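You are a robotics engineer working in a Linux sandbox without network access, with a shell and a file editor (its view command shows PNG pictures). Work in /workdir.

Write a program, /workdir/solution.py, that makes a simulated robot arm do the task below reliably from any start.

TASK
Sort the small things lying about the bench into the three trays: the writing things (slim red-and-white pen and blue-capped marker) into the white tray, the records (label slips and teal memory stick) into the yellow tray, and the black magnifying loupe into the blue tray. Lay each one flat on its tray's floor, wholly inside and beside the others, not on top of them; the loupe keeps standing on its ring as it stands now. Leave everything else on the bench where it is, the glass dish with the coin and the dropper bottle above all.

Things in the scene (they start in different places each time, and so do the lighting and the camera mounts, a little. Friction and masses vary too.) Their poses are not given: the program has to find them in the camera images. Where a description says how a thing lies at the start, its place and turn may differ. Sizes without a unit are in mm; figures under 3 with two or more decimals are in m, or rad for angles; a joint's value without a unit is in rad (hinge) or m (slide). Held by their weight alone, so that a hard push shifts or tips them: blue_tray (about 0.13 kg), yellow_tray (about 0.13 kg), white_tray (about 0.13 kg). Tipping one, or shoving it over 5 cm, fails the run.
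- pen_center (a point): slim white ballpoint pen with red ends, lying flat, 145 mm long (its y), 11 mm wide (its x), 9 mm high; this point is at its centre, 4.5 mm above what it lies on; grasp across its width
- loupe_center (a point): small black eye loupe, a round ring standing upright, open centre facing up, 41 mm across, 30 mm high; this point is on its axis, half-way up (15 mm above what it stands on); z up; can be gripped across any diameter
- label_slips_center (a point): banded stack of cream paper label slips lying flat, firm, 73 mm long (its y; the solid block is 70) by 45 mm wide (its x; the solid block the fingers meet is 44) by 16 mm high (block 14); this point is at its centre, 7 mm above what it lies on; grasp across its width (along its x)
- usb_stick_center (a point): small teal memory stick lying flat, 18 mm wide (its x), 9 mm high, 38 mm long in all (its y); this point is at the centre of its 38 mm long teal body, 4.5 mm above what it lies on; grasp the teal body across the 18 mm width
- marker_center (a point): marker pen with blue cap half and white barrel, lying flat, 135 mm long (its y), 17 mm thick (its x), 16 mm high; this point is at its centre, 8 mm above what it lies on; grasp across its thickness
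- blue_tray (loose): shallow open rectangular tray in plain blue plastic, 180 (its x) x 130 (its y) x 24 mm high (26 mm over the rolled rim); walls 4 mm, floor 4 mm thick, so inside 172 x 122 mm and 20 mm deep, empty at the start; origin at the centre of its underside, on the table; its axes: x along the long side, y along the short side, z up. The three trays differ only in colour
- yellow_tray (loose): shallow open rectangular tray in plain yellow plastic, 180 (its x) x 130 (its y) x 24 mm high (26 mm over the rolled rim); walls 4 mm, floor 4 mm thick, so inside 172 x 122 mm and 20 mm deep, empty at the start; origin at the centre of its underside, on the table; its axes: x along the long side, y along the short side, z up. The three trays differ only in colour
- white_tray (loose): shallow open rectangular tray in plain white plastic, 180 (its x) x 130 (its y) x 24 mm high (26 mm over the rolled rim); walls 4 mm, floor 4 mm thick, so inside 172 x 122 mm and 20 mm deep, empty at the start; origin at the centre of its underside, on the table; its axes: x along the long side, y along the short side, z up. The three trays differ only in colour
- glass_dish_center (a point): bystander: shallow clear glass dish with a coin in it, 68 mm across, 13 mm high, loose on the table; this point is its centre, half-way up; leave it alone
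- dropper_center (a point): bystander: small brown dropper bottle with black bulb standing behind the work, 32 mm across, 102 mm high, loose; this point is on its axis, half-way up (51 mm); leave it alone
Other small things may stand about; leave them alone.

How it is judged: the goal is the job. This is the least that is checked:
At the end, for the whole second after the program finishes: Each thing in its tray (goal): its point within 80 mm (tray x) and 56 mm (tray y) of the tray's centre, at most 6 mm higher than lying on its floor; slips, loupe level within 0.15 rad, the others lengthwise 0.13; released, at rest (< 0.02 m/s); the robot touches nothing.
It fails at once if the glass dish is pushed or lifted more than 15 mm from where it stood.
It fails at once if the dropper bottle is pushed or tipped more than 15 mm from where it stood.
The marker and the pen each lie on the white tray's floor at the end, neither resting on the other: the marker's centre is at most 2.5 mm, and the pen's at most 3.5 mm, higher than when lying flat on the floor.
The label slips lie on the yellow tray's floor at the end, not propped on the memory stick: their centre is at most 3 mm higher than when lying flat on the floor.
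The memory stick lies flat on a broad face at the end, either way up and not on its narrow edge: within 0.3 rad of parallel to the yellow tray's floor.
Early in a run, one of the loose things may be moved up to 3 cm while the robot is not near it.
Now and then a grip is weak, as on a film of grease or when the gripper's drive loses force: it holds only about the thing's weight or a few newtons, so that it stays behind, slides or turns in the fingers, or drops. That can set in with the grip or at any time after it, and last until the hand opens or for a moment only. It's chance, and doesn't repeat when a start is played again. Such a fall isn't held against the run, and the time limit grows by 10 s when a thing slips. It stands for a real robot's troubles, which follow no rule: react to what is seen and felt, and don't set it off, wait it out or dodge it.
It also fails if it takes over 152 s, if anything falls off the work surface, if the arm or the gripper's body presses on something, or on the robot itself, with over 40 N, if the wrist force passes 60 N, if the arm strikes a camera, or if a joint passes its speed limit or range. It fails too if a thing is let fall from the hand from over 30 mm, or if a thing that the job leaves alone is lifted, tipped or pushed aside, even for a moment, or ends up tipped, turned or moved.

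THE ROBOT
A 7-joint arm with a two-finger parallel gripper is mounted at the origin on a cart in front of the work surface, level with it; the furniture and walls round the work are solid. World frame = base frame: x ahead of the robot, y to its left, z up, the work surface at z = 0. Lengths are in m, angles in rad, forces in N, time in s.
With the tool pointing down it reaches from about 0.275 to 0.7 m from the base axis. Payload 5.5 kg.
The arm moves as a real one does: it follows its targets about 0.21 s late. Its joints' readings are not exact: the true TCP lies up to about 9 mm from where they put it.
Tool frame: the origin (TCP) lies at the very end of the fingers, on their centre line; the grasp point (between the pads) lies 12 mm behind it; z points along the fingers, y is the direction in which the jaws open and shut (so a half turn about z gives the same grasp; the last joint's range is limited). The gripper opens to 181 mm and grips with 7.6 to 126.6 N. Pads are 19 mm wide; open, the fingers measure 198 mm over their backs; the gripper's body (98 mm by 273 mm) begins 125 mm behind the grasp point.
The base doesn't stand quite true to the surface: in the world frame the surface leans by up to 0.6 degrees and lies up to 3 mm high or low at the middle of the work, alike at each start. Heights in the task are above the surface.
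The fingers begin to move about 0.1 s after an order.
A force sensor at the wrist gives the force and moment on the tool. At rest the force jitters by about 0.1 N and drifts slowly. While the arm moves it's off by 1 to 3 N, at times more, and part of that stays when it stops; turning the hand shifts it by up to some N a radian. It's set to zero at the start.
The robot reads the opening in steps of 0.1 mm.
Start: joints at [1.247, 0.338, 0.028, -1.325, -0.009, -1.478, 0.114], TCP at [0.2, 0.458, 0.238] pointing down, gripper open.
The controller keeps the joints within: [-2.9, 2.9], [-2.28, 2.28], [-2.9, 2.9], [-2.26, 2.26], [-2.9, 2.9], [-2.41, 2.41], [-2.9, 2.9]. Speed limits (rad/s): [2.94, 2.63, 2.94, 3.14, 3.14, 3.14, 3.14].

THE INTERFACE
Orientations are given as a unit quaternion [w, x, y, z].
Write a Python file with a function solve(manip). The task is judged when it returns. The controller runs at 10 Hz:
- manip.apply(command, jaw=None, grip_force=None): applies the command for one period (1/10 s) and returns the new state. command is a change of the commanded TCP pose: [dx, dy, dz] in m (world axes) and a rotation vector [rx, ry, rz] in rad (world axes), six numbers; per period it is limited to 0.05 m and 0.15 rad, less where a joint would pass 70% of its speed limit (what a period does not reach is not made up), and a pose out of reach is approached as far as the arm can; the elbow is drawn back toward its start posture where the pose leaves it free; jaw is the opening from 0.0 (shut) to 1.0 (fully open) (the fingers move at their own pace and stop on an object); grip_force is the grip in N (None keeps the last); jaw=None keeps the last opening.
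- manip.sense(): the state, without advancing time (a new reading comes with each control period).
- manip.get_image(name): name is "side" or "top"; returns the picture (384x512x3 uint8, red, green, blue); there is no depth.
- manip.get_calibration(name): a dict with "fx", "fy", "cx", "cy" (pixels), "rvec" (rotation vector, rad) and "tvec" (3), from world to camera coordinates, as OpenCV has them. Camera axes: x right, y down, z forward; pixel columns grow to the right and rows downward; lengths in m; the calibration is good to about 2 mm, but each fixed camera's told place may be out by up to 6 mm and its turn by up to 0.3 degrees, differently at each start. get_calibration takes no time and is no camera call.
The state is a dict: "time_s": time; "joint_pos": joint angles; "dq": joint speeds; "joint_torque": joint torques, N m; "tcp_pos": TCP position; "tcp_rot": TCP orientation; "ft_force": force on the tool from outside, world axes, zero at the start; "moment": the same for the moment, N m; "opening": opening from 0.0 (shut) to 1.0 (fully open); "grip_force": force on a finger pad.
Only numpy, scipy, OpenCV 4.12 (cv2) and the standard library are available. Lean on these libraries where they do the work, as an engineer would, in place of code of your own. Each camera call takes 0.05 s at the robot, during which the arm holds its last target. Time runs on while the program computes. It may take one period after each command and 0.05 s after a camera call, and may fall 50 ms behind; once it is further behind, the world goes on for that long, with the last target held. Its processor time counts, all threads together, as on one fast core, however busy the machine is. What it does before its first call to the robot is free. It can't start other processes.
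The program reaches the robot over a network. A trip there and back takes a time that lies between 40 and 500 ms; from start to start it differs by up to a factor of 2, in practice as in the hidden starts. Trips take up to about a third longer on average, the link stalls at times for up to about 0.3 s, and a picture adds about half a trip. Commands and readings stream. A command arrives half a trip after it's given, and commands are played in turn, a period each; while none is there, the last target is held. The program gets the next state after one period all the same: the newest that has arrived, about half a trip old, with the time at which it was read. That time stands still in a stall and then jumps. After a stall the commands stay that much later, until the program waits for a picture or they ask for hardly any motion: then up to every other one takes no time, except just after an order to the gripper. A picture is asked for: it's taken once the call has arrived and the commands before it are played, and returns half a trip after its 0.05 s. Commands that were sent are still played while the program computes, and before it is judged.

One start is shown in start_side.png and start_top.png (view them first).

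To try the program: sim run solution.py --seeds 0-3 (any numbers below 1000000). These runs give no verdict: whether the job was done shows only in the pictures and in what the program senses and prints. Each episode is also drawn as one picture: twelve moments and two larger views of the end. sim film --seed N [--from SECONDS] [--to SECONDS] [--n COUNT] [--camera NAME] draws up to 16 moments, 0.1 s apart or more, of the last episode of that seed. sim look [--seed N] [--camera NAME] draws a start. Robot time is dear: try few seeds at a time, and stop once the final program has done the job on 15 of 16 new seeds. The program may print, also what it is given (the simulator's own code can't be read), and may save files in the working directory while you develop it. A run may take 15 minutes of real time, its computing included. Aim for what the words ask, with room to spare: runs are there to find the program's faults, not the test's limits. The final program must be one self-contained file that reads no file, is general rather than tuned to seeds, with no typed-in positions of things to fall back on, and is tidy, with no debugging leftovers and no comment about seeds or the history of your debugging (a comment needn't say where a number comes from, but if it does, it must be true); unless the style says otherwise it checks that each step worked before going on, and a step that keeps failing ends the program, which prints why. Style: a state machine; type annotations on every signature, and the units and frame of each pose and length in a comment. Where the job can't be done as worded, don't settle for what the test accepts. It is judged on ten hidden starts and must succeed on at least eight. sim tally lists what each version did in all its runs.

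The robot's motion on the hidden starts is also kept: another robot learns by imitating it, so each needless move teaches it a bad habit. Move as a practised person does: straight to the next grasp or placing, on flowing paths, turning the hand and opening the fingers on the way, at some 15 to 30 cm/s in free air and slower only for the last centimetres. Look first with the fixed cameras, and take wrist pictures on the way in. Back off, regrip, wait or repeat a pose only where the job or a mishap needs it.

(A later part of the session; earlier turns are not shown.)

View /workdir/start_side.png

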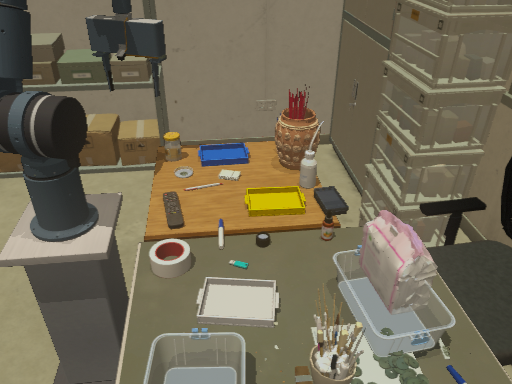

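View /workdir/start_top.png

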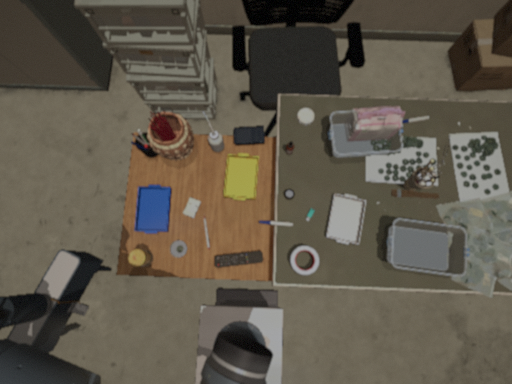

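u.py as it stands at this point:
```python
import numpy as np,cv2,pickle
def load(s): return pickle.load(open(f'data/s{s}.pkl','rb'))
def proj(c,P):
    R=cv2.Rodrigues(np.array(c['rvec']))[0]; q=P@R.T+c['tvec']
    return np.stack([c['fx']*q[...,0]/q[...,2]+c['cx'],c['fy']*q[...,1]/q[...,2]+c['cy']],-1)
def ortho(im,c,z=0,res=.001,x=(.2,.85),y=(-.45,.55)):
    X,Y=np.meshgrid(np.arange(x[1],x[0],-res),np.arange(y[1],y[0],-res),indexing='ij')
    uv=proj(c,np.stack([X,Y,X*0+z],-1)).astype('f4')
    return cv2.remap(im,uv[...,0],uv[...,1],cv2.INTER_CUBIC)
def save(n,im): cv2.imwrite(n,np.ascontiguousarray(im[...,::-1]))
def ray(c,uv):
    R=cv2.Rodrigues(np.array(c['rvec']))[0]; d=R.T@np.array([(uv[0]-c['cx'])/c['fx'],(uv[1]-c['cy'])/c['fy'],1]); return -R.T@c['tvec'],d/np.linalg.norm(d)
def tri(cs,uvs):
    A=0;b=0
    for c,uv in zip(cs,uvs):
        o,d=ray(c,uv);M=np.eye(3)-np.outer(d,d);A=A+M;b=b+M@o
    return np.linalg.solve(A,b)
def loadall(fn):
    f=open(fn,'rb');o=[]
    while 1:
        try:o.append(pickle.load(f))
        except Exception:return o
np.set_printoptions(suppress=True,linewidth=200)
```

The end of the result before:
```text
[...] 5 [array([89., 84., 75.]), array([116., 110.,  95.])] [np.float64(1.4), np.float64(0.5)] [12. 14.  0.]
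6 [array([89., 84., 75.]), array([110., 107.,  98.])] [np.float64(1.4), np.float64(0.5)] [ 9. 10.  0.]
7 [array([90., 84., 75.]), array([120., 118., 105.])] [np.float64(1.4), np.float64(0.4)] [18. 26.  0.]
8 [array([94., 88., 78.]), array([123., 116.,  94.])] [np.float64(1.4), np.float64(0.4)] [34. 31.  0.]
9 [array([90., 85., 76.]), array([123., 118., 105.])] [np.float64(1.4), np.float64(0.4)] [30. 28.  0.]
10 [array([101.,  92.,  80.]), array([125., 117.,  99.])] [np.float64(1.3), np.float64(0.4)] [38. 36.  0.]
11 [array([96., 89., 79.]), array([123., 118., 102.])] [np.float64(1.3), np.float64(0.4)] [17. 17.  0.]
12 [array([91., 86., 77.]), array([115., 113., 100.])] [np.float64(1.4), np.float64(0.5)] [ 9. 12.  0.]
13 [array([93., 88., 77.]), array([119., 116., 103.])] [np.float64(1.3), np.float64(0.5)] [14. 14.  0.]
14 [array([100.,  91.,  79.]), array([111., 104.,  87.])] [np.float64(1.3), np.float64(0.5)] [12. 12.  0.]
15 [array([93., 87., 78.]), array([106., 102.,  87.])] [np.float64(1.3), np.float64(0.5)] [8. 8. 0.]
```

```bash
cd /workdir; mkdir -p src; cat > src/a.py <<'E'
"""Sort five small things on a bench into three trays.

Units and frames: lengths in m, angles in rad, forces in N, times in s, and every
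point is in the world (base) frame, unless a comment names another unit or frame.
  thing frame: origin under the thing's centre, x along its length, z up
  tray frame:  origin under the tray's centre, x along its long side, z up
  tool frame:  origin at the TCP, z along the fingers, y the way the jaws move
  place:       [x, y, z, yaw] of a thing or tray frame (world; m, rad)
  hand pose:   [x, y, z, yaw, tilt] of the TCP (world; m, rad); yaw is the heading
               of tool x, tilt the lean of the hand about the jaw axis
  pixel:       [column, row]

Things are found by matching drawn models against colour maps of the two pictures.
A Kalman filter (Survey) joins those sightings with sightings of the fingers and with
touches, which takes out the errors of the cameras and of the joint readings.
The job itself is the state machine in Sorter.
"""
import itertools
from dataclasses import dataclass
from enum import Enum, auto
from functools import cached_property
from typing import Any, Iterator

import cv2
import numpy as np
from scipy.ndimage import gaussian_filter1d, map_coordinates
from scipy.optimize import minimize
from scipy.spatial.transform import Rotation

Array = np.ndarray
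Part = tuple[str, Array]  # colour name, and corner points of a convex solid (n x 3, m)

PERIOD = 0.1  # s
UP = np.array([0.0, 0.0, 1.0])


# ---------------------------------------------------------------- geometry

def ramp(value: Array, zero: float, one: float) -> Array:
    """Rises from 0 to 1 as value goes from `zero` to `one`."""
    return np.clip((value - zero) / (one - zero), 0.0, 1.0)


def wrap(angle: float, period: float = 2 * np.pi) -> float:
    """The angle (rad) folded into half a period about zero."""
    return (angle + period / 2) % period - period / 2


def turn(yaw: float) -> Array:
    """Rotation matrix of yaw (rad) about z."""
    c, s = np.cos(yaw), np.sin(yaw)
    return np.array([[c, -s, 0.0], [s, c, 0.0], [0.0, 0.0, 1.0]])


def hand_rotation(pose: Array) -> Rotation:
    """Tool-to-world rotation of a hand pose."""
    return Rotation.from_euler("xyz", [np.pi, pose[4], pose[3]])


def box(x: tuple[float, float], y: tuple[float, float], z: tuple[float, float]) -> Array:
    """Corners of the box with these extents (m, the caller's frame)."""
    return np.array(list(itertools.product(x, y, z)))


def slab(x0: float, x1: float, width: float, z1: float, z0: float = 0.0) -> Array:
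    """A box centred on the x axis (m, thing frame)."""
    return box((x0, x1), (-width / 2, width / 2), (z0, z1))


def drum(radius: float, z0: float, z1: float) -> Array:
    """An upright cylinder (m, thing frame)."""
    angles = np.arange(16) * np.pi / 8
    return np.array([[radius * np.cos(a), radius * np.sin(a), z] for a in angles for z in (z0, z1)])


def rod(x0: float, x1: float, width: float, height: float) -> Array:
    """A round bar lying along x (m, thing frame)."""
    angles = np.arange(8) * np.pi / 4
    return np.array([[x, width / 2 * np.cos(a), height / 2 * (1 + np.sin(a))]
                     for a in angles for x in (x0, x1)])


# ---------------------------------------------------------------- what things look like

@dataclass(frozen=True, eq=False)
class Model:
    """Shape and colours of one kind of thing."""
    name: str
    size: tuple[float, float, float]  # length, width, height (m, thing frame)
    symmetry: float  # turn after which it looks the same (rad); 0 if it is round
    parts: tuple[Part, ...]  # m, thing frame; later parts are drawn over earlier ones

    def at(self, place: Array) -> list[Part]:
        """The parts (m, world) when it lies at this place."""
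        rotation = turn(place[3])
        return [(colour, points @ rotation.T + place[:3]) for colour, points in self.parts]

    def distance(self, place: Array, points: Array) -> Array:
        """Level distance (m) of points (m, frame of `place`) from its outline; negative inside."""
        local = (points[..., :2] - place[:2]) @ turn(place[3])[:2, :2]
        if not self.symmetry:
            return np.linalg.norm(local, axis=-1) - self.size[0] / 2
        beyond = np.abs(local) - np.array(self.size[:2]) / 2
        return np.linalg.norm(np.maximum(beyond, 0), axis=-1) + np.minimum(beyond.max(axis=-1), 0)


def tray_model(name: str, colour: str) -> Model:
    """A tray with a handle at each end."""
    return Model(name, (0.184, 0.134, 0.026), np.pi, (
        (colour, slab(-0.091, 0.091, 0.132, 0.025)),
        (colour, slab(-0.100, 0.100, 0.052, 0.025, 0.021))))


BLUE_TRAY = tray_model("blue tray", "blue")
YELLOW_TRAY = tray_model("yellow tray", "yellow")
WHITE_TRAY = tray_model("white tray", "pale")
STICK = Model("memory stick", (0.038, 0.018, 0.009), 2 * np.pi, (
    ("pale", slab(0.019, 0.032, 0.012, 0.007, 0.002)), ("teal", slab(-0.019, 0.019, 0.018, 0.009))))
MARKER = Model("marker", (0.135, 0.017, 0.016), 2 * np.pi, (
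    ("pale", rod(-0.0675, 0.022, 0.016, 0.016)), ("blue", rod(0.022, 0.0675, 0.015, 0.016))))
LOUPE = Model("loupe", (0.041, 0.041, 0.030), 0.0, (
    ("dark", drum(0.0205, 0.0, 0.028)), ("pale", drum(0.013, 0.029, 0.029))))
SLIPS = Model("label slips", (0.070, 0.044, 0.014), np.pi, (
    ("pale", slab(-0.036, 0.036, 0.045, 0.015)),))
PEN = Model("pen", (0.145, 0.011, 0.009), np.pi, (
    ("red", rod(-0.071, 0.071, 0.006, 0.009)), ("pale", rod(-0.061, 0.061, 0.010, 0.009))))
VASE = Model("vase", (0.180, 0.180, 0.300), 0.0, (
    ("trim", drum(0.072, 0.19, 0.19)), ("dark", drum(0.050, 0.205, 0.205))))
BOTTLE = Model("squeeze bottle", (0.056, 0.056, 0.240), 0.0, (
    ("pale", drum(0.028, 0.0, 0.105)), ("pale", drum(0.015, 0.105, 0.140))))
DROPPER = Model("dropper bottle", (0.032, 0.032, 0.102), 0.0, (
    ("red", drum(0.015, 0.045, 0.065)), ("dark", drum(0.009, 0.068, 0.100))))

TRAYS = (BLUE_TRAY, YELLOW_TRAY, WHITE_TRAY)
TALL = (VASE, BOTTLE, DROPPER)  # bystanders that the hand's body or a carried thing could meet
GOALS = {STICK: YELLOW_TRAY, MARKER: WHITE_TRAY, LOUPE: BLUE_TRAY, SLIPS: YELLOW_TRAY, PEN: WHITE_TRAY}
MODELS = (*TRAYS, *TALL, *GOALS)
TRAY_FLOOR = 0.004  # m above the bench
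TRAY_INSIDE = np.array([0.086, 0.061])  # half length and half width (m, tray frame)


# ---------------------------------------------------------------- the robot's shape

JAW_SPAN = 0.181  # m
PAD_WIDTH = 0.019  # m, along tool x
FINGER_THICKNESS = 0.009  # m, along tool y
HAND_BODY = box((-0.035, 0.035), (-0.137, 0.137), (-0.265, -0.130))  # m, tool frame
HAND_BRACKET = box((-0.068, -0.030), (-0.018, 0.018), (-0.185, -0.135))  # m, tool frame
# Each joint's axis, and the step to the next joint (m), in the frame of the link it turns.
JOINT_AXES = np.array([[0, 0, 1], [0, 1, 0], [0, 0, 1], [0, -1, 0], [0, 0, 1], [0, -1, 0], [0, 0, 1.0]])
LINK_STEPS = np.array([[0, 0, 0.32153], [0, 0.0998, 0], [0, 0, 0.43074], [0, -0.089, 0],
                       [0, 0, 0.35275], [0, -0.0638, 0], [0, 0, 0.45605]])


def arm_frames(joints: Array) -> tuple[Array, Array, Array]:
    """Joint origins then the TCP (8 x 3, m), joint axes (7 x 3) and tool rotation, all world."""
    rotation, origins, axes = np.eye(3), [np.zeros(3)], []
    turns = Rotation.from_rotvec(JOINT_AXES * joints[:, None]).as_matrix()
    for axis, step, joint_turn in zip(JOINT_AXES, LINK_STEPS, turns):
        axes.append(rotation @ axis)
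        rotation = rotation @ joint_turn
        origins.append(origins[-1] + rotation @ step)
    return np.array(origins), np.array(axes), rotation @ turn(np.pi)


def arm_jacobian(joints: Array) -> Array:
    """TCP shift (m) and turn (rad), world axes, per rad of each joint (6 x 7)."""
    origins, axes, _ = arm_frames(joints)
    return np.hstack([np.cross(axes, origins[-1] - origins[:-1]), axes]).T


def joints_for(pose: Array, guess: Array) -> Array:
    """Joint angles (rad) near `guess` that give a hand pose with the elbow upright."""
    joints, free = guess * [1, 1, 0, 1, 1, 1, 1], [0, 1, 3, 4, 5, 6]
    joints[0] = np.arctan2(pose[1], pose[0])
    joints[6] = joints[0] - pose[3]
    wanted = hand_rotation(pose).as_matrix()
    for _ in range(5):
        origins, _, rotation = arm_frames(joints)
        error = np.r_[pose[:3] - origins[-1], cv2.Rodrigues(wanted @ rotation.T)[0].ravel()]
        jacobian = arm_jacobian(joints)[:, free]
        step = np.linalg.solve(jacobian.T @ jacobian + 1e-3 * np.eye(6), jacobian.T @ error)
        joints[free] += step / max(1.0, 2 * np.abs(step).max())
    return joints


def finger_solids(gap: float, length: float) -> list[Array]:
    """The last `length` (m) of both fingers, `gap` (m) apart, in the tool frame."""
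    solids = []
    for side in (-1, 1):
        across = (side * gap / 2, side * (gap / 2 + FINGER_THICKNESS))
        tip, root = PAD_WIDTH / 2 - 0.001, PAD_WIDTH / 2 + 0.05 * length
        solids.append(np.vstack([box((-tip, tip), across, (0.0, 0.0)),
                                 box((-root, root), across, (-length, -length))]))
    return solids


# ---------------------------------------------------------------- where everything is

class Camera:
    """A fixed pinhole camera, with the survey's correction to its told pose."""

    def __init__(self, name: str, calibration: dict[str, Any]) -> None:
        self.name = name
        self.focal = np.array([calibration["fx"], calibration["fy"]])  # pixels
        self.centre = np.array([calibration["cx"], calibration["cy"]])  # pixel
        self.told_rotation = cv2.Rodrigues(np.array(calibration["rvec"], float))[0]  # world to camera
        self.told_position = -self.told_rotation.T @ np.ravel(calibration["tvec"])  # m, world
        self.correct(np.zeros(6))

    def correct(self, error: Array) -> None:
        """Take the camera to be shifted (m) and turned (rad) from its told pose, world axes."""
        self.position = self.told_position + error[:3]
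        self.rotation = self.told_rotation @ cv2.Rodrigues(-error[3:])[0]

    def project(self, points: Array) -> Array:
        """Pixels of points (m, world)."""
        local = (points - self.position) @ self.rotation.T
        return local[..., :2] / local[..., 2:] * self.focal + self.centre

    def lift(self, pixels: Array, z: float) -> Array:
        """The points (m, world) at height z (m) that are seen at these pixels."""
        rays = (pixels - self.centre) / self.focal @ self.rotation[:2] + self.rotation[2]
        return self.position + rays * (z - self.position[2]) / np.minimum(rays[..., 2:], -1e-3)

    def gradient(self, point: Array) -> Array:
        """Pixels moved per m that the point (m, world) moves (2 x 3)."""
        return (self.project(point + 1e-4 * np.eye(3)) - self.project(point)).T / 1e-4


class Survey:
    """Kalman filter over camera errors, arm errors, the bench plane and the things' x, y."""

    CAMERA = {"top": slice(0, 6), "side": slice(6, 12)}  # shift (m) and turn (rad), world axes
    ARM = slice(12, 22)  # offsets of the joint readings (rad), then of the TCP (m, world)
    BENCH = slice(22, 25)  # height at mid reach (m), slopes along x and y
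    SPREAD = ([0.0035] * 3 + [0.003] * 3) * 2 + [0.003] * 7 + [0.001] * 3 + [0.002, 0.005, 0.005]
    UNKNOWN = 0.05  # spread of a thing's position before it is sighted (m)
    GATE = 16.0  # squared deviations beyond which a measurement is taken to be wrong

    def __init__(self, cameras: dict[str, Camera]) -> None:
        self.cameras = cameras
        first = len(self.SPREAD)
        self.slots = {model: slice(first + 2 * i, first + 2 * i + 2) for i, model in enumerate(MODELS)}
        self.mean = np.zeros(first + 2 * len(MODELS))
        self.covariance = np.diag(np.square(self.SPREAD + [self.UNKNOWN] * 2 * len(MODELS)))
        self.yaw: dict[Model, float] = {}  # rad, world; holds every thing whose place is known
        self.rest: dict[Model, float] = {}  # height of its underside above the bench (m)

    def update(self, residual: Array, rows: Array, noise: Array) -> bool:
        """Take in a measurement with this noise covariance, unless it is implausible."""
        weight = np.linalg.inv(rows @ self.covariance @ rows.T + noise)
        if residual @ weight @ residual > self.GATE:
            return False
        gain = self.covariance @ rows.T @ weight
        self.mean += gain @ residual
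        self.covariance -= gain @ rows @ self.covariance
        self.covariance = (self.covariance + self.covariance.T) / 2
        for name, camera in self.cameras.items():
            camera.correct(self.mean[self.CAMERA[name]])
        return True

    def bench_row(self, point: Array) -> Array:
        """How the bench's z under a point (m, world) depends on the filter's state."""
        row = np.zeros_like(self.mean)
        row[self.BENCH] = 1.0, point[0] - 0.5, point[1]
        return row

    def bench_z(self, point: Array) -> float:
        """World z (m) of the bench under a point (m, world)."""
        return float(self.bench_row(point) @ self.mean)

    def arm_rows(self, joints: Array) -> Array:
        """How the TCP's error at these joint angles (rad) depends on the filter's state."""
        rows = np.zeros((3, len(self.mean)))
        rows[:, self.ARM] = np.hstack([arm_jacobian(joints)[:3], np.eye(3)])
        return rows

    def arm_error(self, joints: Array) -> Array:
        """True minus read TCP position (m, world) at these joint angles (rad)."""
        return self.arm_rows(joints) @ self.mean

    def spread(self, row: Array) -> float:
        """Standard deviation of a linear function of the state."""
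        return float(np.sqrt(row @ self.covariance @ row))

    def place(self, model: Model) -> Array:
        """The best estimate of a thing's place."""
        xy = self.mean[self.slots[model]]
        return np.r_[xy, self.bench_z(xy) + self.rest[model], self.yaw[model]]

    def put(self, model: Model, place: Array) -> None:
        """Forget where a thing was and take it to be somewhere about this place."""
        slot = self.slots[model]
        self.mean[slot] = place[:2]
        self.covariance[slot, :] = self.covariance[:, slot] = 0.0
        self.covariance[slot, slot] = self.UNKNOWN ** 2 * np.eye(2)
        self.yaw[model] = place[3]
        in_tray = model in GOALS and any(tray.distance(self.place(tray), place) < 0 for tray in TRAYS)
        self.rest[model] = TRAY_FLOOR if in_tray else 0.0

    def sight(self, camera: Camera, point: Array, point_rows: Array, pixel: Array, noise: Array) -> bool:
        """Take in that a point (m, world), which depends on the state, is seen at a pixel."""
        rows = point_rows.copy()
        rows[:, self.CAMERA[camera.name]] = np.hstack([-np.eye(3), np.cross(np.eye(3), point - camera.position)])
        return self.update(pixel - camera.project(point), camera.gradient(point) @ rows, noise)

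    def sight_thing(self, model: Model, match: "Match") -> bool:
        """Take in a match of a thing; poor matches and a slim thing's length count for less."""
        point = self.place(model)[:3] + UP * model.size[2] / 2
        rows = np.zeros((3, len(self.mean)))
        rows[:2, self.slots[model]] = np.eye(2)
        rows[2] = self.bench_row(point)
        noise = (0.3 + 4 * max(0.0, 0.88 - match.score)) ** 2 * np.eye(2)  # pixels squared
        if model in (PEN, MARKER):
            along = match.camera.gradient(point) @ turn(self.yaw[model])[:, 0] * 0.002
            noise += np.outer(along, along)
        return self.sight(match.camera, point, rows, match.pixel, noise / match.seen ** 4)


# ---------------------------------------------------------------- pictures

GRID_STEP = 0.002  # m
GRID_X = np.arange(0.27, 0.80, GRID_STEP)  # m, world: the bench within the arm's reach
GRID_Y = np.arange(-0.58, 0.52, GRID_STEP)  # m, world
GRID = np.stack(np.broadcast_arrays(GRID_X[:, None], GRID_Y[None, :], 0.0), axis=-1)  # m, world
BLUR = {"top": 0.8, "side": 0.55}  # each lens's blur (pixels)
MEAN_COLOUR = {"top": (94, 88, 77), "side": (117, 112, 98)}  # what pictures are balanced to


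@dataclass
class Match:
    """A model as found in one picture."""
    camera: Camera
    place: Array  # world; m, rad
    pixel: Array  # of its centre
    score: float  # 1 is a perfect likeness
    seen: float  # share of it that is not hidden


def disc(diameter: int) -> Array:
    """A round structuring element (pixels)."""
    return cv2.getStructuringElement(cv2.MORPH_ELLIPSE, (diameter, diameter))


def fill_hull(canvas: Array, pixels: Array, value: int) -> None:
    """Paint the convex hull of these pixels."""
    hull = cv2.convexHull(np.round(pixels * 16).astype(np.int32))
    cv2.fillConvexPoly(canvas, hull, value, shift=4)


class Picture:
    """One picture, as maps of how much of each named colour (0 to 1) each pixel shows."""

    def __init__(self, camera: Camera, image: Array, first: "Picture | None") -> None:
        self.camera = camera
        self.first = first or self  # this camera's picture of the start, with the arm aside
        if first is None:
            gain = np.array(MEAN_COLOUR[camera.name]) / cv2.mean(image)[:3]
        else:
            gain = np.median(first.rgb[::8, ::8] / (image[::8, ::8] + 1.0), axis=(0, 1))
        self.rgb = (image + np.float32(1)) * gain.astype(np.float32)
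        self.r, self.g, self.b = cv2.split(self.rgb)
        self.robot = np.zeros(self.r.shape, bool)  # pixels that the robot covers

    def on_grid(self, image: Array, z: float) -> Array:
        """A per-pixel map resampled on GRID at height z (m)."""
        pixels = self.camera.project(GRID + UP * z).astype(np.float32)
        return cv2.remap(image, pixels, None, cv2.INTER_LINEAR, borderMode=cv2.BORDER_REPLICATE)

    def cover(self, solids: list[Array], margin: int) -> Array:
        """Mask of the pixels within `margin` pixels of these solids (m, world)."""
        mask = np.zeros(self.r.shape, np.uint8)
        for points in solids:
            fill_hull(mask, self.camera.project(points), 1)
        return cv2.dilate(mask, disc(2 * margin + 1)) > 0

    @cached_property
    def ground(self) -> Array:
        """The point of the bench plane (m, world) that each pixel looks at."""
        rows, columns = np.indices(self.r.shape)
        return self.camera.lift(np.dstack([columns, rows]), 0.0)

    @cached_property
    def bench(self) -> Array:
        """The bare, lit bench as this camera would see it; its grain and seam run along x."""
        plan = self.on_grid(self.rgb, 0.0)[::3]
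        coloured = self.on_grid(self.blue + self.yellow, 0.0)[::3] > 0.3
        white = cv2.morphologyEx(np.uint8(plan[..., 2] > 112), cv2.MORPH_OPEN, np.ones((1, 12)))
        covered = cv2.dilate(white | coloured, disc(5)) > 0
        order = np.argsort(np.where(covered, np.inf, plan[..., 1]), axis=0)
        ranks = (np.linspace(0.5, 0.8, 7)[:, None] * (~covered).sum(axis=0)).astype(int)
        columns = np.arange(len(GRID_Y))
        profile = np.median(plan[order[ranks, columns], columns], axis=0)
        index = ((self.ground[..., 1] - GRID_Y[0]) / GRID_STEP).astype(np.float32)
        return cv2.remap(profile[None], index, 0 * index, cv2.INTER_LINEAR, borderMode=cv2.BORDER_REPLICATE)

    def unlike(self, backdrop: Array) -> Array:
        """Each pixel's distance (grey levels) from the backdrop in light or in shadow."""
        dot = np.einsum("ijk,ijk->ij", self.rgb, backdrop)
        light = np.clip(dot / np.einsum("ijk,ijk->ij", backdrop, backdrop), 0.42, 1.15)
        rest = self.rgb - light[..., None] * backdrop
        return np.sqrt(np.einsum("ijk,ijk->ij", rest, rest))

    @cached_property
    def blue(self) -> Array:
        return ramp((self.b - self.g) / (self.b + 10), 0.14, 0.36)

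    @cached_property
    def yellow(self) -> Array:
        tint = (self.g - self.b - 0.8 * np.maximum(self.r - self.g, 0)) / (self.g + 10)
        return ramp(tint, 0.2, 0.38) if self.camera.name == "top" else ramp(tint, 0.33, 0.62)

    @cached_property
    def teal(self) -> Array:
        tint = (np.minimum(self.g, self.b) - self.r) / (self.g + 20)
        return ramp(tint, 0.05, 0.35) * ramp(self.b / self.g, 1.25, 1.1)

    @cached_property
    def red(self) -> Array:
        tint = (self.r - self.g - 1.2 * np.abs(self.g - self.b)) / (self.r + 20)
        return ramp(tint, 0.03, 0.2)

    @cached_property
    def dark(self) -> Array:
        return ramp(self.g / self.first.bench[..., 1], 0.85, 0.4) * (1 - self.blue)

    @cached_property
    def trim(self) -> Array:
        """Narrow light bands."""
        return ramp(cv2.morphologyEx(self.r, cv2.MORPH_TOPHAT, disc(11)), 15, 70)

    @cached_property
    def pale(self) -> Array:
        """White, cream or grey, in light or in shadow."""
        ratio = self.b / self.first.bench[..., 2]
        light = np.clip(cv2.morphologyEx(ratio, cv2.MORPH_OPEN, np.ones((21, 21))), 0.5, 1.0)
        least = np.minimum(np.minimum(self.r, self.g), self.b)
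        most = np.maximum(np.maximum(self.r, self.g), self.b)
        return ramp(ratio / light, 1.25, 1.9) * ramp(ratio, 1.05, 1.25) * ramp(least / most, 0.5, 0.66)

    def draw(self, parts: list[Part], colours: list[str], corner: Array, size: Array) -> Array:
        """Colour maps that parts (m, world) would give in the window at `corner` (pixels)."""
        labels = np.zeros(size[::-1] * 4, np.uint8)
        for colour, points in parts:
            fill_hull(labels, (self.camera.project(points) - corner) * 4 + 1.5, colours.index(colour) + 1)
        maps = [cv2.resize(np.float32(labels == i + 1), tuple(size), interpolation=cv2.INTER_AREA)
                for i in range(len(colours))]
        return np.array([cv2.GaussianBlur(m, (5, 5), BLUR[self.camera.name]) for m in maps])

    def window(self, parts: list[Part], margin: int) -> tuple[Array, Array]:
        """Corner and size (pixels) of a window round parts (m, world)."""
        pixels = self.camera.project(np.vstack([points for _, points in parts]))
        corner = np.floor(pixels.min(axis=0)).astype(int) - margin
        return corner, np.ceil(pixels.max(axis=0)).astype(int) + margin + 1 - corner


def crop(image: Array, corner: Array, size: Array) -> Array:
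    """A window (pixels) of an image, zero outside it."""
    shift = np.array([[1, 0, -corner[0]], [0, 1, -corner[1]]], float)
    return cv2.warpAffine(image, shift, tuple(size), flags=cv2.INTER_NEAREST)


def surround(drawing: Array) -> Array:
    """Weight 1 on a drawing and on a band round it, where its colours should be absent."""
    return cv2.dilate(np.float32(drawing.sum(axis=0) > 0.3), disc(7))


def likeness(product: Array, seen_power: Array, drawn_power: Array) -> Array:
    """Cosine between seen and drawn maps, held down where the seen ones are faint."""
    return product / np.sqrt(np.maximum(drawn_power * (seen_power + 0.05 * drawn_power), 1e-3))


class Finder:
    """Looks for one model in one picture, leaving out the hidden pixels."""

    def __init__(self, picture: Picture, model: Model, hidden: Array) -> None:
        self.picture, self.camera, self.model = picture, picture.camera, model
        self.colours = sorted({colour for colour, _ in model.parts})
        self.visible = np.float32(~(hidden | picture.robot))
        self.maps = [getattr(picture, colour) * self.visible for colour in self.colours]

    def all_yaws(self) -> Array:
        """Yaws (rad) close enough together that one of them will match."""
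        step = min(0.4, 1.6 * self.model.size[1] / self.model.size[0], 0.04 / self.model.size[0])
        return np.arange(0.0, max(self.model.symmetry, step / 2), step)

    def scan(self, region: Array, z: float, yaws: Array, count: int) -> list[Array]:
        """The likeliest places at height z (m) with their origin in a region (pixel mask)."""
        left, top, width, height = cv2.boundingRect(np.uint8(region))
        if not width:
            return []
        start, span = np.array([left, top]), np.array([width, height])
        middle = self.camera.lift(start + span // 2, z)
        scores = []
        for yaw in yaws:
            parts = self.model.at(np.r_[middle, yaw])
            corner, size = self.picture.window(parts, 4)
            drawing = self.picture.draw(parts, self.colours, corner, size)
            *maps, visible = [crop(m, corner - span // 2, size + span - 1) for m in (*self.maps, self.visible)]
            power = np.square(drawing).sum(axis=0)
            product = sum(cv2.matchTemplate(m, d, cv2.TM_CCORR) for m, d in zip(maps, drawing))
            seen_power = cv2.matchTemplate(np.square(maps).sum(axis=0), surround(drawing), cv2.TM_CCORR)
            drawn_power = (cv2.matchTemplate(visible, power, cv2.TM_CCORR) + power.sum()) / 2
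            scores.append(likeness(product, seen_power, drawn_power))
        best = np.max(scores, axis=0) * region[top:top + height, left:left + width]
        places = []
        for _ in range(count):
            _, score, _, (column, row) = cv2.minMaxLoc(best)
            if score > 0.25:
                yaw = yaws[np.argmax([s[row, column] for s in scores])]
                places.append(np.r_[self.camera.lift(start + (column, row), z), yaw])
            best[best < 0.8 * score] = 0
            cv2.circle(best, (column, row), 12, 0, -1)
        return places

    def fit(self, guess: Array, refine: bool = True) -> Match:
        """The best match close to a place, or the match at that very place."""
        corner, size = self.picture.window(self.model.at(guess), 5)
        drawing = self.picture.draw(self.model.at(guess), self.colours, corner, size)
        maps = np.array([crop(m, corner, size) for m in self.maps]) * surround(drawing)
        visible = crop(self.visible, corner, size)
        seen_power = np.vdot(maps, maps)
        steps = np.diag([0.003, 0.003, 0.0, 0.006 / self.model.size[0]])  # m, m, m, rad
        steps = steps[[0, 1, 3] if self.model.symmetry else [0, 1]]

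        def misfit(change: Array) -> float:
            drawn = self.picture.draw(self.model.at(guess + change @ steps), self.colours, corner, size) * visible
            return -float(likeness(np.vdot(maps, drawn), seen_power, np.vdot(drawn, drawn)))

        change = np.zeros(len(steps))
        if refine:
            simplex = np.vstack([change, np.eye(len(steps))]) - 0.25
            change = minimize(misfit, change, method="Nelder-Mead", options={
                "initial_simplex": simplex, "xatol": 0.1, "fatol": 1.0, "maxfev": 70}).x
        place = guess + change @ steps
        pixel = self.camera.project(place[:3] + UP * self.model.size[2] / 2)
        return Match(self.camera, place, pixel, -misfit(change), float((drawing * visible).sum() / drawing.sum()))

    def near(self, place: Array, radius: float, swing: float = 0.0) -> Match:
        """The best match within `radius` (m) and `swing` (rad) of a place."""
        region = self.picture.cover([drum(radius, 0.0, 0.0) + place[:3]], 0)
        yaws = place[3] + np.linspace(-swing, swing, 1 + 2 * round(swing / 0.13))
        found = self.scan(region, place[2], yaws, 1)
        return self.fit(found[0]) if found else self.fit(place, refine=False)
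E
cat > src/b.py <<'E'


# ---------------------------------------------------------------- reading the scene

class Scene:
    """Keeps the survey up to date from pictures."""

    FOUND = 0.62  # least score of a believable match

    def __init__(self, cameras: dict[str, Camera]) -> None:
        self.survey = Survey(cameras)
        self.latest: dict[str, Picture] = {}
        self.fixtures = np.zeros((384, 512), bool)  # top camera pixels that show bystanders
        self.free = np.ones(GRID.shape[:2])  # distance to the nearest bystander on GRID (m)

    def add(self, name: str, image: Array, state: dict[str, Any]) -> Picture:
        """Take in a camera's image, made with the robot in this state."""
        first = self.latest[name].first if name in self.latest else None
        picture = self.latest[name] = Picture(self.survey.cameras[name], image, first)
        origins, _, rotation = arm_frames(state["joint_pos"])
        tcp = origins[-1] + self.survey.arm_error(state["joint_pos"])
        hand = [HAND_BODY, HAND_BRACKET, *finger_solids(state["opening"] * JAW_SPAN, 0.14)]
        spine = np.vstack([origins[:-1], tcp - 0.33 * rotation[:, 2]])
        links = [np.vstack([end + drum(0.095, -0.06, 0.06) for end in ends]) for ends in zip(spine, spine[1:])]
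        picture.robot = picture.cover([solid @ rotation.T + tcp for solid in hand] + links, 1)
        return picture

    def finder(self, name: str, model: Model) -> Finder:
        """A finder on the latest picture that leaves out what the other known things cover."""
        survey, picture, solids = self.survey, self.latest[name], []
        for other in survey.yaw:
            holds_it = other in TRAYS and survey.rest.get(model, 0.0) > 0
            if other is not model and not holds_it:
                solids += [points for _, points in other.at(survey.place(other))]
        return Finder(picture, model, picture.cover(solids, 1))

    def search(self, model: Model, region: Array) -> bool:
        """Find a thing anywhere in a region (top camera pixel mask), using both cameras."""
        top, side = self.finder("top", model), self.finder("side", model)
        pairs = []
        for place in top.scan(region, self.survey.rest.get(model, 0.0), top.all_yaws(), 3):
            above = top.fit(place)
            pairs.append((above, side.near(above.place, 0.03)))
        pairs = [pair for pair in pairs if pair[0].score > self.FOUND and pair[0].seen > 0.6]
        if not pairs:
            return False
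        above, aside = max(pairs, key=lambda pair: pair[0].score + 0.5 * pair[1].score)
        self.survey.put(model, above.place)
        self.survey.sight_thing(model, above)
        if model not in TALL and aside.score > self.FOUND and aside.seen > 0.6:
            self.survey.sight_thing(model, aside)
        return True

    def within(self, nearest: float, farthest: float) -> Array:
        """Top camera pixels of the bench that lie this far (m) from the base axis."""
        x, y, _ = np.moveaxis(self.latest["top"].first.ground, -1, 0)
        reach = np.hypot(x, y)
        return (reach > nearest) & (reach < farthest) & (x > GRID_X[0]) & (y > GRID_Y[0]) & (y < GRID_Y[-1])

    def find_all(self) -> list[Model]:
        """Find everything in the first pictures; returns what the job needs and lacks."""
        near, far = self.within(0.28, 0.78), self.within(0.7, 0.92)
        for model in MODELS:
            if not self.search(model, far if model in TALL else near) and model in TRAYS:
                return [model]
        self.map_bystanders()
        return [model for model in GOALS if model not in self.survey.yaw]

    def map_bystanders(self) -> None:
        """Map whatever is neither bench, tray nor a thing to be sorted."""
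        picture = self.latest["top"]
        known = [points for model in self.survey.yaw if model not in TALL
                 for _, points in model.at(self.survey.place(model))]
        odd = np.uint8((picture.unlike(picture.bench) > 17) & ~picture.cover(known, 2))
        self.fixtures = cv2.morphologyEx(odd, cv2.MORPH_OPEN, np.ones((3, 3))) > 0
        plan = picture.on_grid(np.float32(self.fixtures), 0.012)
        self.free = cv2.distanceTransform(np.uint8(plan < 0.5), cv2.DIST_L2, 5) * GRID_STEP

    def sight_fingers(self, name: str, state: dict[str, Any]) -> None:
        """Measure where the empty fingers are in the latest picture."""
        picture, survey = self.latest[name], self.survey
        camera, joints, gap = picture.camera, state["joint_pos"], state["opening"] * JAW_SPAN
        origins, _, rotation = arm_frames(joints)
        tcp = origins[-1] + survey.arm_error(joints)

        def fingers(length: float) -> list[Part]:
            return [("finger", solid @ rotation.T + tcp) for solid in finger_solids(gap, length)]

        reach = 7  # how far from the expected spot to look (pixels)
        corner, size = picture.window(fingers(0.05), 2 * reach)
        seen = self.finger_map(picture, corner, size, [points for _, points in fingers(0.13)])
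        weight = cv2.dilate(surround(picture.draw(fingers(0.035), ["finger"], corner, size)), disc(3))
        drawing = picture.draw(fingers(0.13), ["finger"], corner, size)[0]
        seen, weight, drawing = [cv2.resize(m, None, fx=4, fy=4) for m in (seen, weight, drawing)]
        inner = np.s_[4 * reach:-4 * reach, 4 * reach:-4 * reach]
        scores = likeness(cv2.matchTemplate(seen, (weight * drawing)[inner], cv2.TM_CCORR),
                          cv2.matchTemplate(seen * seen, weight[inner], cv2.TM_CCORR),
                          (weight * drawing * drawing).sum())
        _, score, _, peak = cv2.minMaxLoc(scores)
        if score > 0.75:
            pixel = camera.project(tcp) + np.array(peak) / 4 - reach
            noise = (0.4 + 5 * max(0.0, 0.9 - score)) ** 2 * np.eye(2)  # pixels squared
            survey.sight(camera, tcp, survey.arm_rows(joints), pixel, noise)

    @staticmethod
    def finger_map(picture: Picture, corner: Array, size: Array, solids: list[Array]) -> Array:
        """How much of each pixel of a window is finger; the fingers lie about `solids` (m, world)."""
        rgb = crop(picture.rgb, corner, size)
        nearby = picture.rgb[picture.cover(solids, 3)]
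        slate = nearby[np.argsort(np.linalg.norm(nearby - (40, 48, 56), axis=1))[:len(nearby) // 5]]
        colour = np.median(slate, axis=0)
        if picture is picture.first:
            behind, changed = cv2.morphologyEx(rgb, cv2.MORPH_CLOSE, disc(11)), 1.0
        else:
            before = crop(picture.first.rgb, corner, size) + 1e-3
            light = cv2.morphologyEx(rgb[..., 1] / before[..., 1], cv2.MORPH_CLOSE, disc(15))
            behind = before * np.clip(light, 0.42, 1.0)[..., None]
            changed = ramp(crop(picture.unlike(picture.first.rgb), corner, size), 2, 6)
        shade = np.clip(rgb @ colour / (colour @ colour), 0.3, 1.1)
        from_finger = np.linalg.norm(rgb - shade[..., None] * colour, axis=2)
        from_behind = np.linalg.norm(rgb - behind, axis=2)
        return np.float32(ramp(from_behind / (from_behind + from_finger + 1), 0.15, 0.85) * changed)
E
cat > tv.py <<'E'
from u import *
import time,sys
cv2.setNumThreads(1)
exec(open('src/a.py').read()+open('src/b.py').read())
d=load(0);print(arm_frames(d['s']['joint_pos'])[0][-1]-d['s']['tcp_pos'])
log=[]
ost=Survey.sight_thing
def st(self,m,ma):
    r=ost(self,m,ma);log.append((m,ma,r));return r
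Survey.sight_thing=st
O=[];RES={}
for s in range(16):
    d=load(s);log.clear();t=time.process_time()
    sc=Scene({n:Camera(n,d[n+'_cal']) for n in('top','side')})
    for n in('top','side'): sc.add(n,d[n][0],d['s'])
    miss=sc.find_all();t=time.process_time()-t
    print(s,round(t,2),[m.name for m in miss],' '.join((f'|{m.name[:4]} ' if ma.camera.name=='top' else '')+f'{ma.score:.2f}'[1:]+('' if r else 'X') for m,ma,r in log),[sc.survey.place(m)[:2].round(3).tolist() for m in TALL if m in sc.survey.yaw])
    for m,ma,r in log:
        if ma.camera.name=='side':
            p=sc.survey.place(m);e=ma.camera.lift(ma.pixel,p[2]+m.size[2]/2);a=[x for x in log if x[0] is m][0][1];e=(e-a.camera.lift(a.pixel,p[2]+m.size[2]/2))*1e3
            RES.setdefault(m.name,[]).append(np.r_[e[:2],(e@turn(p[3]))[:2],np.degrees(ma.place[3]-p[3])])
    im=cv2.resize(d['top'][0],None,fx=2,fy=2,interpolation=2);im[cv2.resize(np.uint8(sc.fixtures),None,fx=2,fy=2)>0,0]=220
    for m in sc.survey.yaw:
        for c,p in m.at(sc.survey.place(m)): cv2.polylines(im,[cv2.convexHull(np.int32((sc.survey.cameras['top'].project(p)*2+.5)*16))],True,(0,255,0),1,cv2.LINE_AA,4)
    u,v=(proj(d['top_cal'],np.array([.6,0,0]))*2).astype(int);O.append(im[v-160:v+160,u-270:u+270])
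for k,v in RES.items():print(k,len(v),np.mean(v,0).round(1),np.std(v,0).round(1))
save('m.png',np.vstack([np.hstack(O[i:i+3]) for i in range(1,16,3)]))
E
OMP_NUM_THREADS=1 python3 tv.py
```

View /workdir/m.png

```text
[-0.  0.  0.]
0 1.0 [] |blue .97 .97 |yell .97 .97 |whit .95 .90 |vase .70 |sque .87 |drop .78 |memo .81 .84 |mark .91 .89 |loup .69 .94 |labe .96 .91 |pen .90 .89 [[0.794, 0.31], [0.822, 0.146], [0.755, -0.209]]
1 0.98 [] |blue .97 .96 |yell .97 .97 |whit .96 .94 |vase .71 |sque .83 |drop .75 |memo .90 .92 |mark .88 .85 |loup .75 .90 |labe .96 .96 |pen .96 .85 [[0.793, 0.312], [0.832, 0.15], [0.779, -0.192]]
2 0.95 [] |blue .96 .97 |yell .97 .97 |whit .97 .87 |vase .69 |sque .85 |drop .67 |memo .87 .87 |mark .90 .87 |loup .79 .92 |labe .96 .93 |pen .96 .93 [[0.798, 0.316], [0.837, 0.159], [0.791, -0.194]]
3 0.93 [] |blue .96 .96 |yell .97 .97 |whit .96 .81 |vase .71 |sque .87 |drop .77 |memo .73 .83 |mark .90 .82 |loup .74 .93 |labe .97 .92 |pen .96 .89 [[0.794, 0.308], [0.832, 0.145], [0.752, -0.17]]
4 0.96 [] |blue .95 .96 |yell .97 .97 |whit .93 .90 |vase .70 |sque .83 |drop .69 |memo .75 .85 |mark .90 .83 |loup .79 .93 |labe .97 .93 |pen .88 .90 [[0.787, 0.305], [0.824, 0.144], [0.805, -0.173]]
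5 0.9 [] |blue .96 .97 |yell .97 .97 |whit .96 .89 |vase .69 |sque .78 |drop .69 |memo .72 .86 |mark .90 .87 |loup .83 .93 |labe .97 .93 |pen .88 .90 [[0.788, 0.305], [0.905, -0.039], [0.736, -0.215]]
6 0.96 [] |blue .96 .91 |yell .97 .97 |whit .95 .92 |vase .72 |sque .79 |drop .65 |memo .90 .90 |mark .83 .84 |loup .79 .92 |labe .97 .95 |pen .94 .91 [[0.796, 0.314], [0.832, 0.152], [0.757, -0.224]]
7 0.92 [] |blue .97 .97 |yell .97 .97 |whit .95 .85 |vase .70 |sque .79 |drop .69 |memo .87 .90 |mark .92 .91 |loup .78 .92 |labe .97 .89 |pen .96 .87 [[0.79, 0.313], [0.909, -0.037], [0.771, -0.182]]
8 0.94 [] |blue .95 .95 |yell .97 .93 |whit .96 .89 |vase .68 |sque .76 |drop .72 |memo .90 .86 |mark .90 .86 |loup .83 .92 |labe .97 .92 |pen .89 .90 [[0.792, 0.308], [0.909, -0.04], [0.719, -0.179]]
9 0.91 [] |blue .96 .91 |yell .97 .97 |whit .93 .76 |vase .69 |sque .81 |drop .70 |memo .72 |mark .90 .84 |loup .82 .92 |labe .97 .92 |pen .84 .90 [[0.794, 0.311], [0.832, 0.149], [0.763, -0.205]]
10 0.91 [] |blue .96 .85 |yell .97 .97 |whit .97 .96 |vase .71 |sque .85 |drop .73 |memo .90 .87 |mark .88 .80 |loup .71 .84 |labe .97 .92 |pen .89 .90 [[0.792, 0.314], [0.826, 0.148], [0.764, -0.177]]
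11 0.89 [] |blue .96 .97 |yell .97 .86 |whit .93 .93 |vase .70 |sque .80 |drop .73 |memo .77 .77 |mark .87 .79 |loup .72 .89 |labe .96 .94 |pen .96 .86 [[0.787, 0.312], [0.83, 0.153], [0.773, -0.184]]
12 0.93 [] |blue .96 .81 |yell .97 .97 |whit .96 .83 |vase .71 |sque .78 |drop .71 |memo .74 .82 |mark .90 .84 |loup .75 .90 |labe .97 .93 |pen .88 .89 [[0.791, 0.313], [0.907, -0.037], [0.785, -0.206]]
13 0.86 [] |blue .97 .94 |yell .97 .97 |whit .96 .88 |vase .74 |sque .87 |drop .72 |memo .71 .83 |mark .89 .84 |loup .75 .92 |labe .97 .93 |pen .95 .83 [[0.795, 0.314], [0.832, 0.149], [0.796, -0.185]]
14 0.86 [] |blue .96 .96 |yell .97 .95 |whit .97 .95 |vase .70 |sque .88 |drop .74 |memo .90 .92 |mark .91 .88 |loup .73 .92 |labe .97 .95 |pen .92 .90 [[0.788, 0.316], [0.82, 0.149], [0.75, -0.19]]
15 0.93 [] |blue .94 .96 |yell .97 .89 |whit .94 .93 |vase .72 |sque .77 |memo .90 .87 |mark .90 .88 |loup .84 .91 |labe .97 .94X |pen .90 .82 [[0.796, 0.319], [0.832, 0.157]]
blue tray 16 [ 0.4  0.5 -0.  -0.1  0. ] [0.5 1.  0.6 1.1 0.7]
yellow tray 16 [0.2 0.4 0.1 0.7 0.1] [0.5 1.6 0.6 1.5 0.8]
white tray 16 [-0.6  0.3 -0.1 -0.2  0.6] [0.6 1.4 0.9 1.4 0.9]
memory stick 15 [-0.3 -1.9 -0.6  0.7 -1.4] [0.7 1.9 2.  1.8 4.6]
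marker 16 [-1.   2.4  3.1  0.4  0.4] [2.6 3.  3.4 1.1 1.1]
loupe 16 [ 1.5 -5.4  1.5 -5.4  0. ] [0.8 2.  0.8 2.  0. ]
label slips 16 [-0.  -0.2 -0.3 -0.2  0.3] [0.6 2.3 1.7 1.7 1.2]
pen 16 [-0.2  2.1  2.5 -0.2 -0.1] [1.  3.  2.5 1.4 0.7]
```

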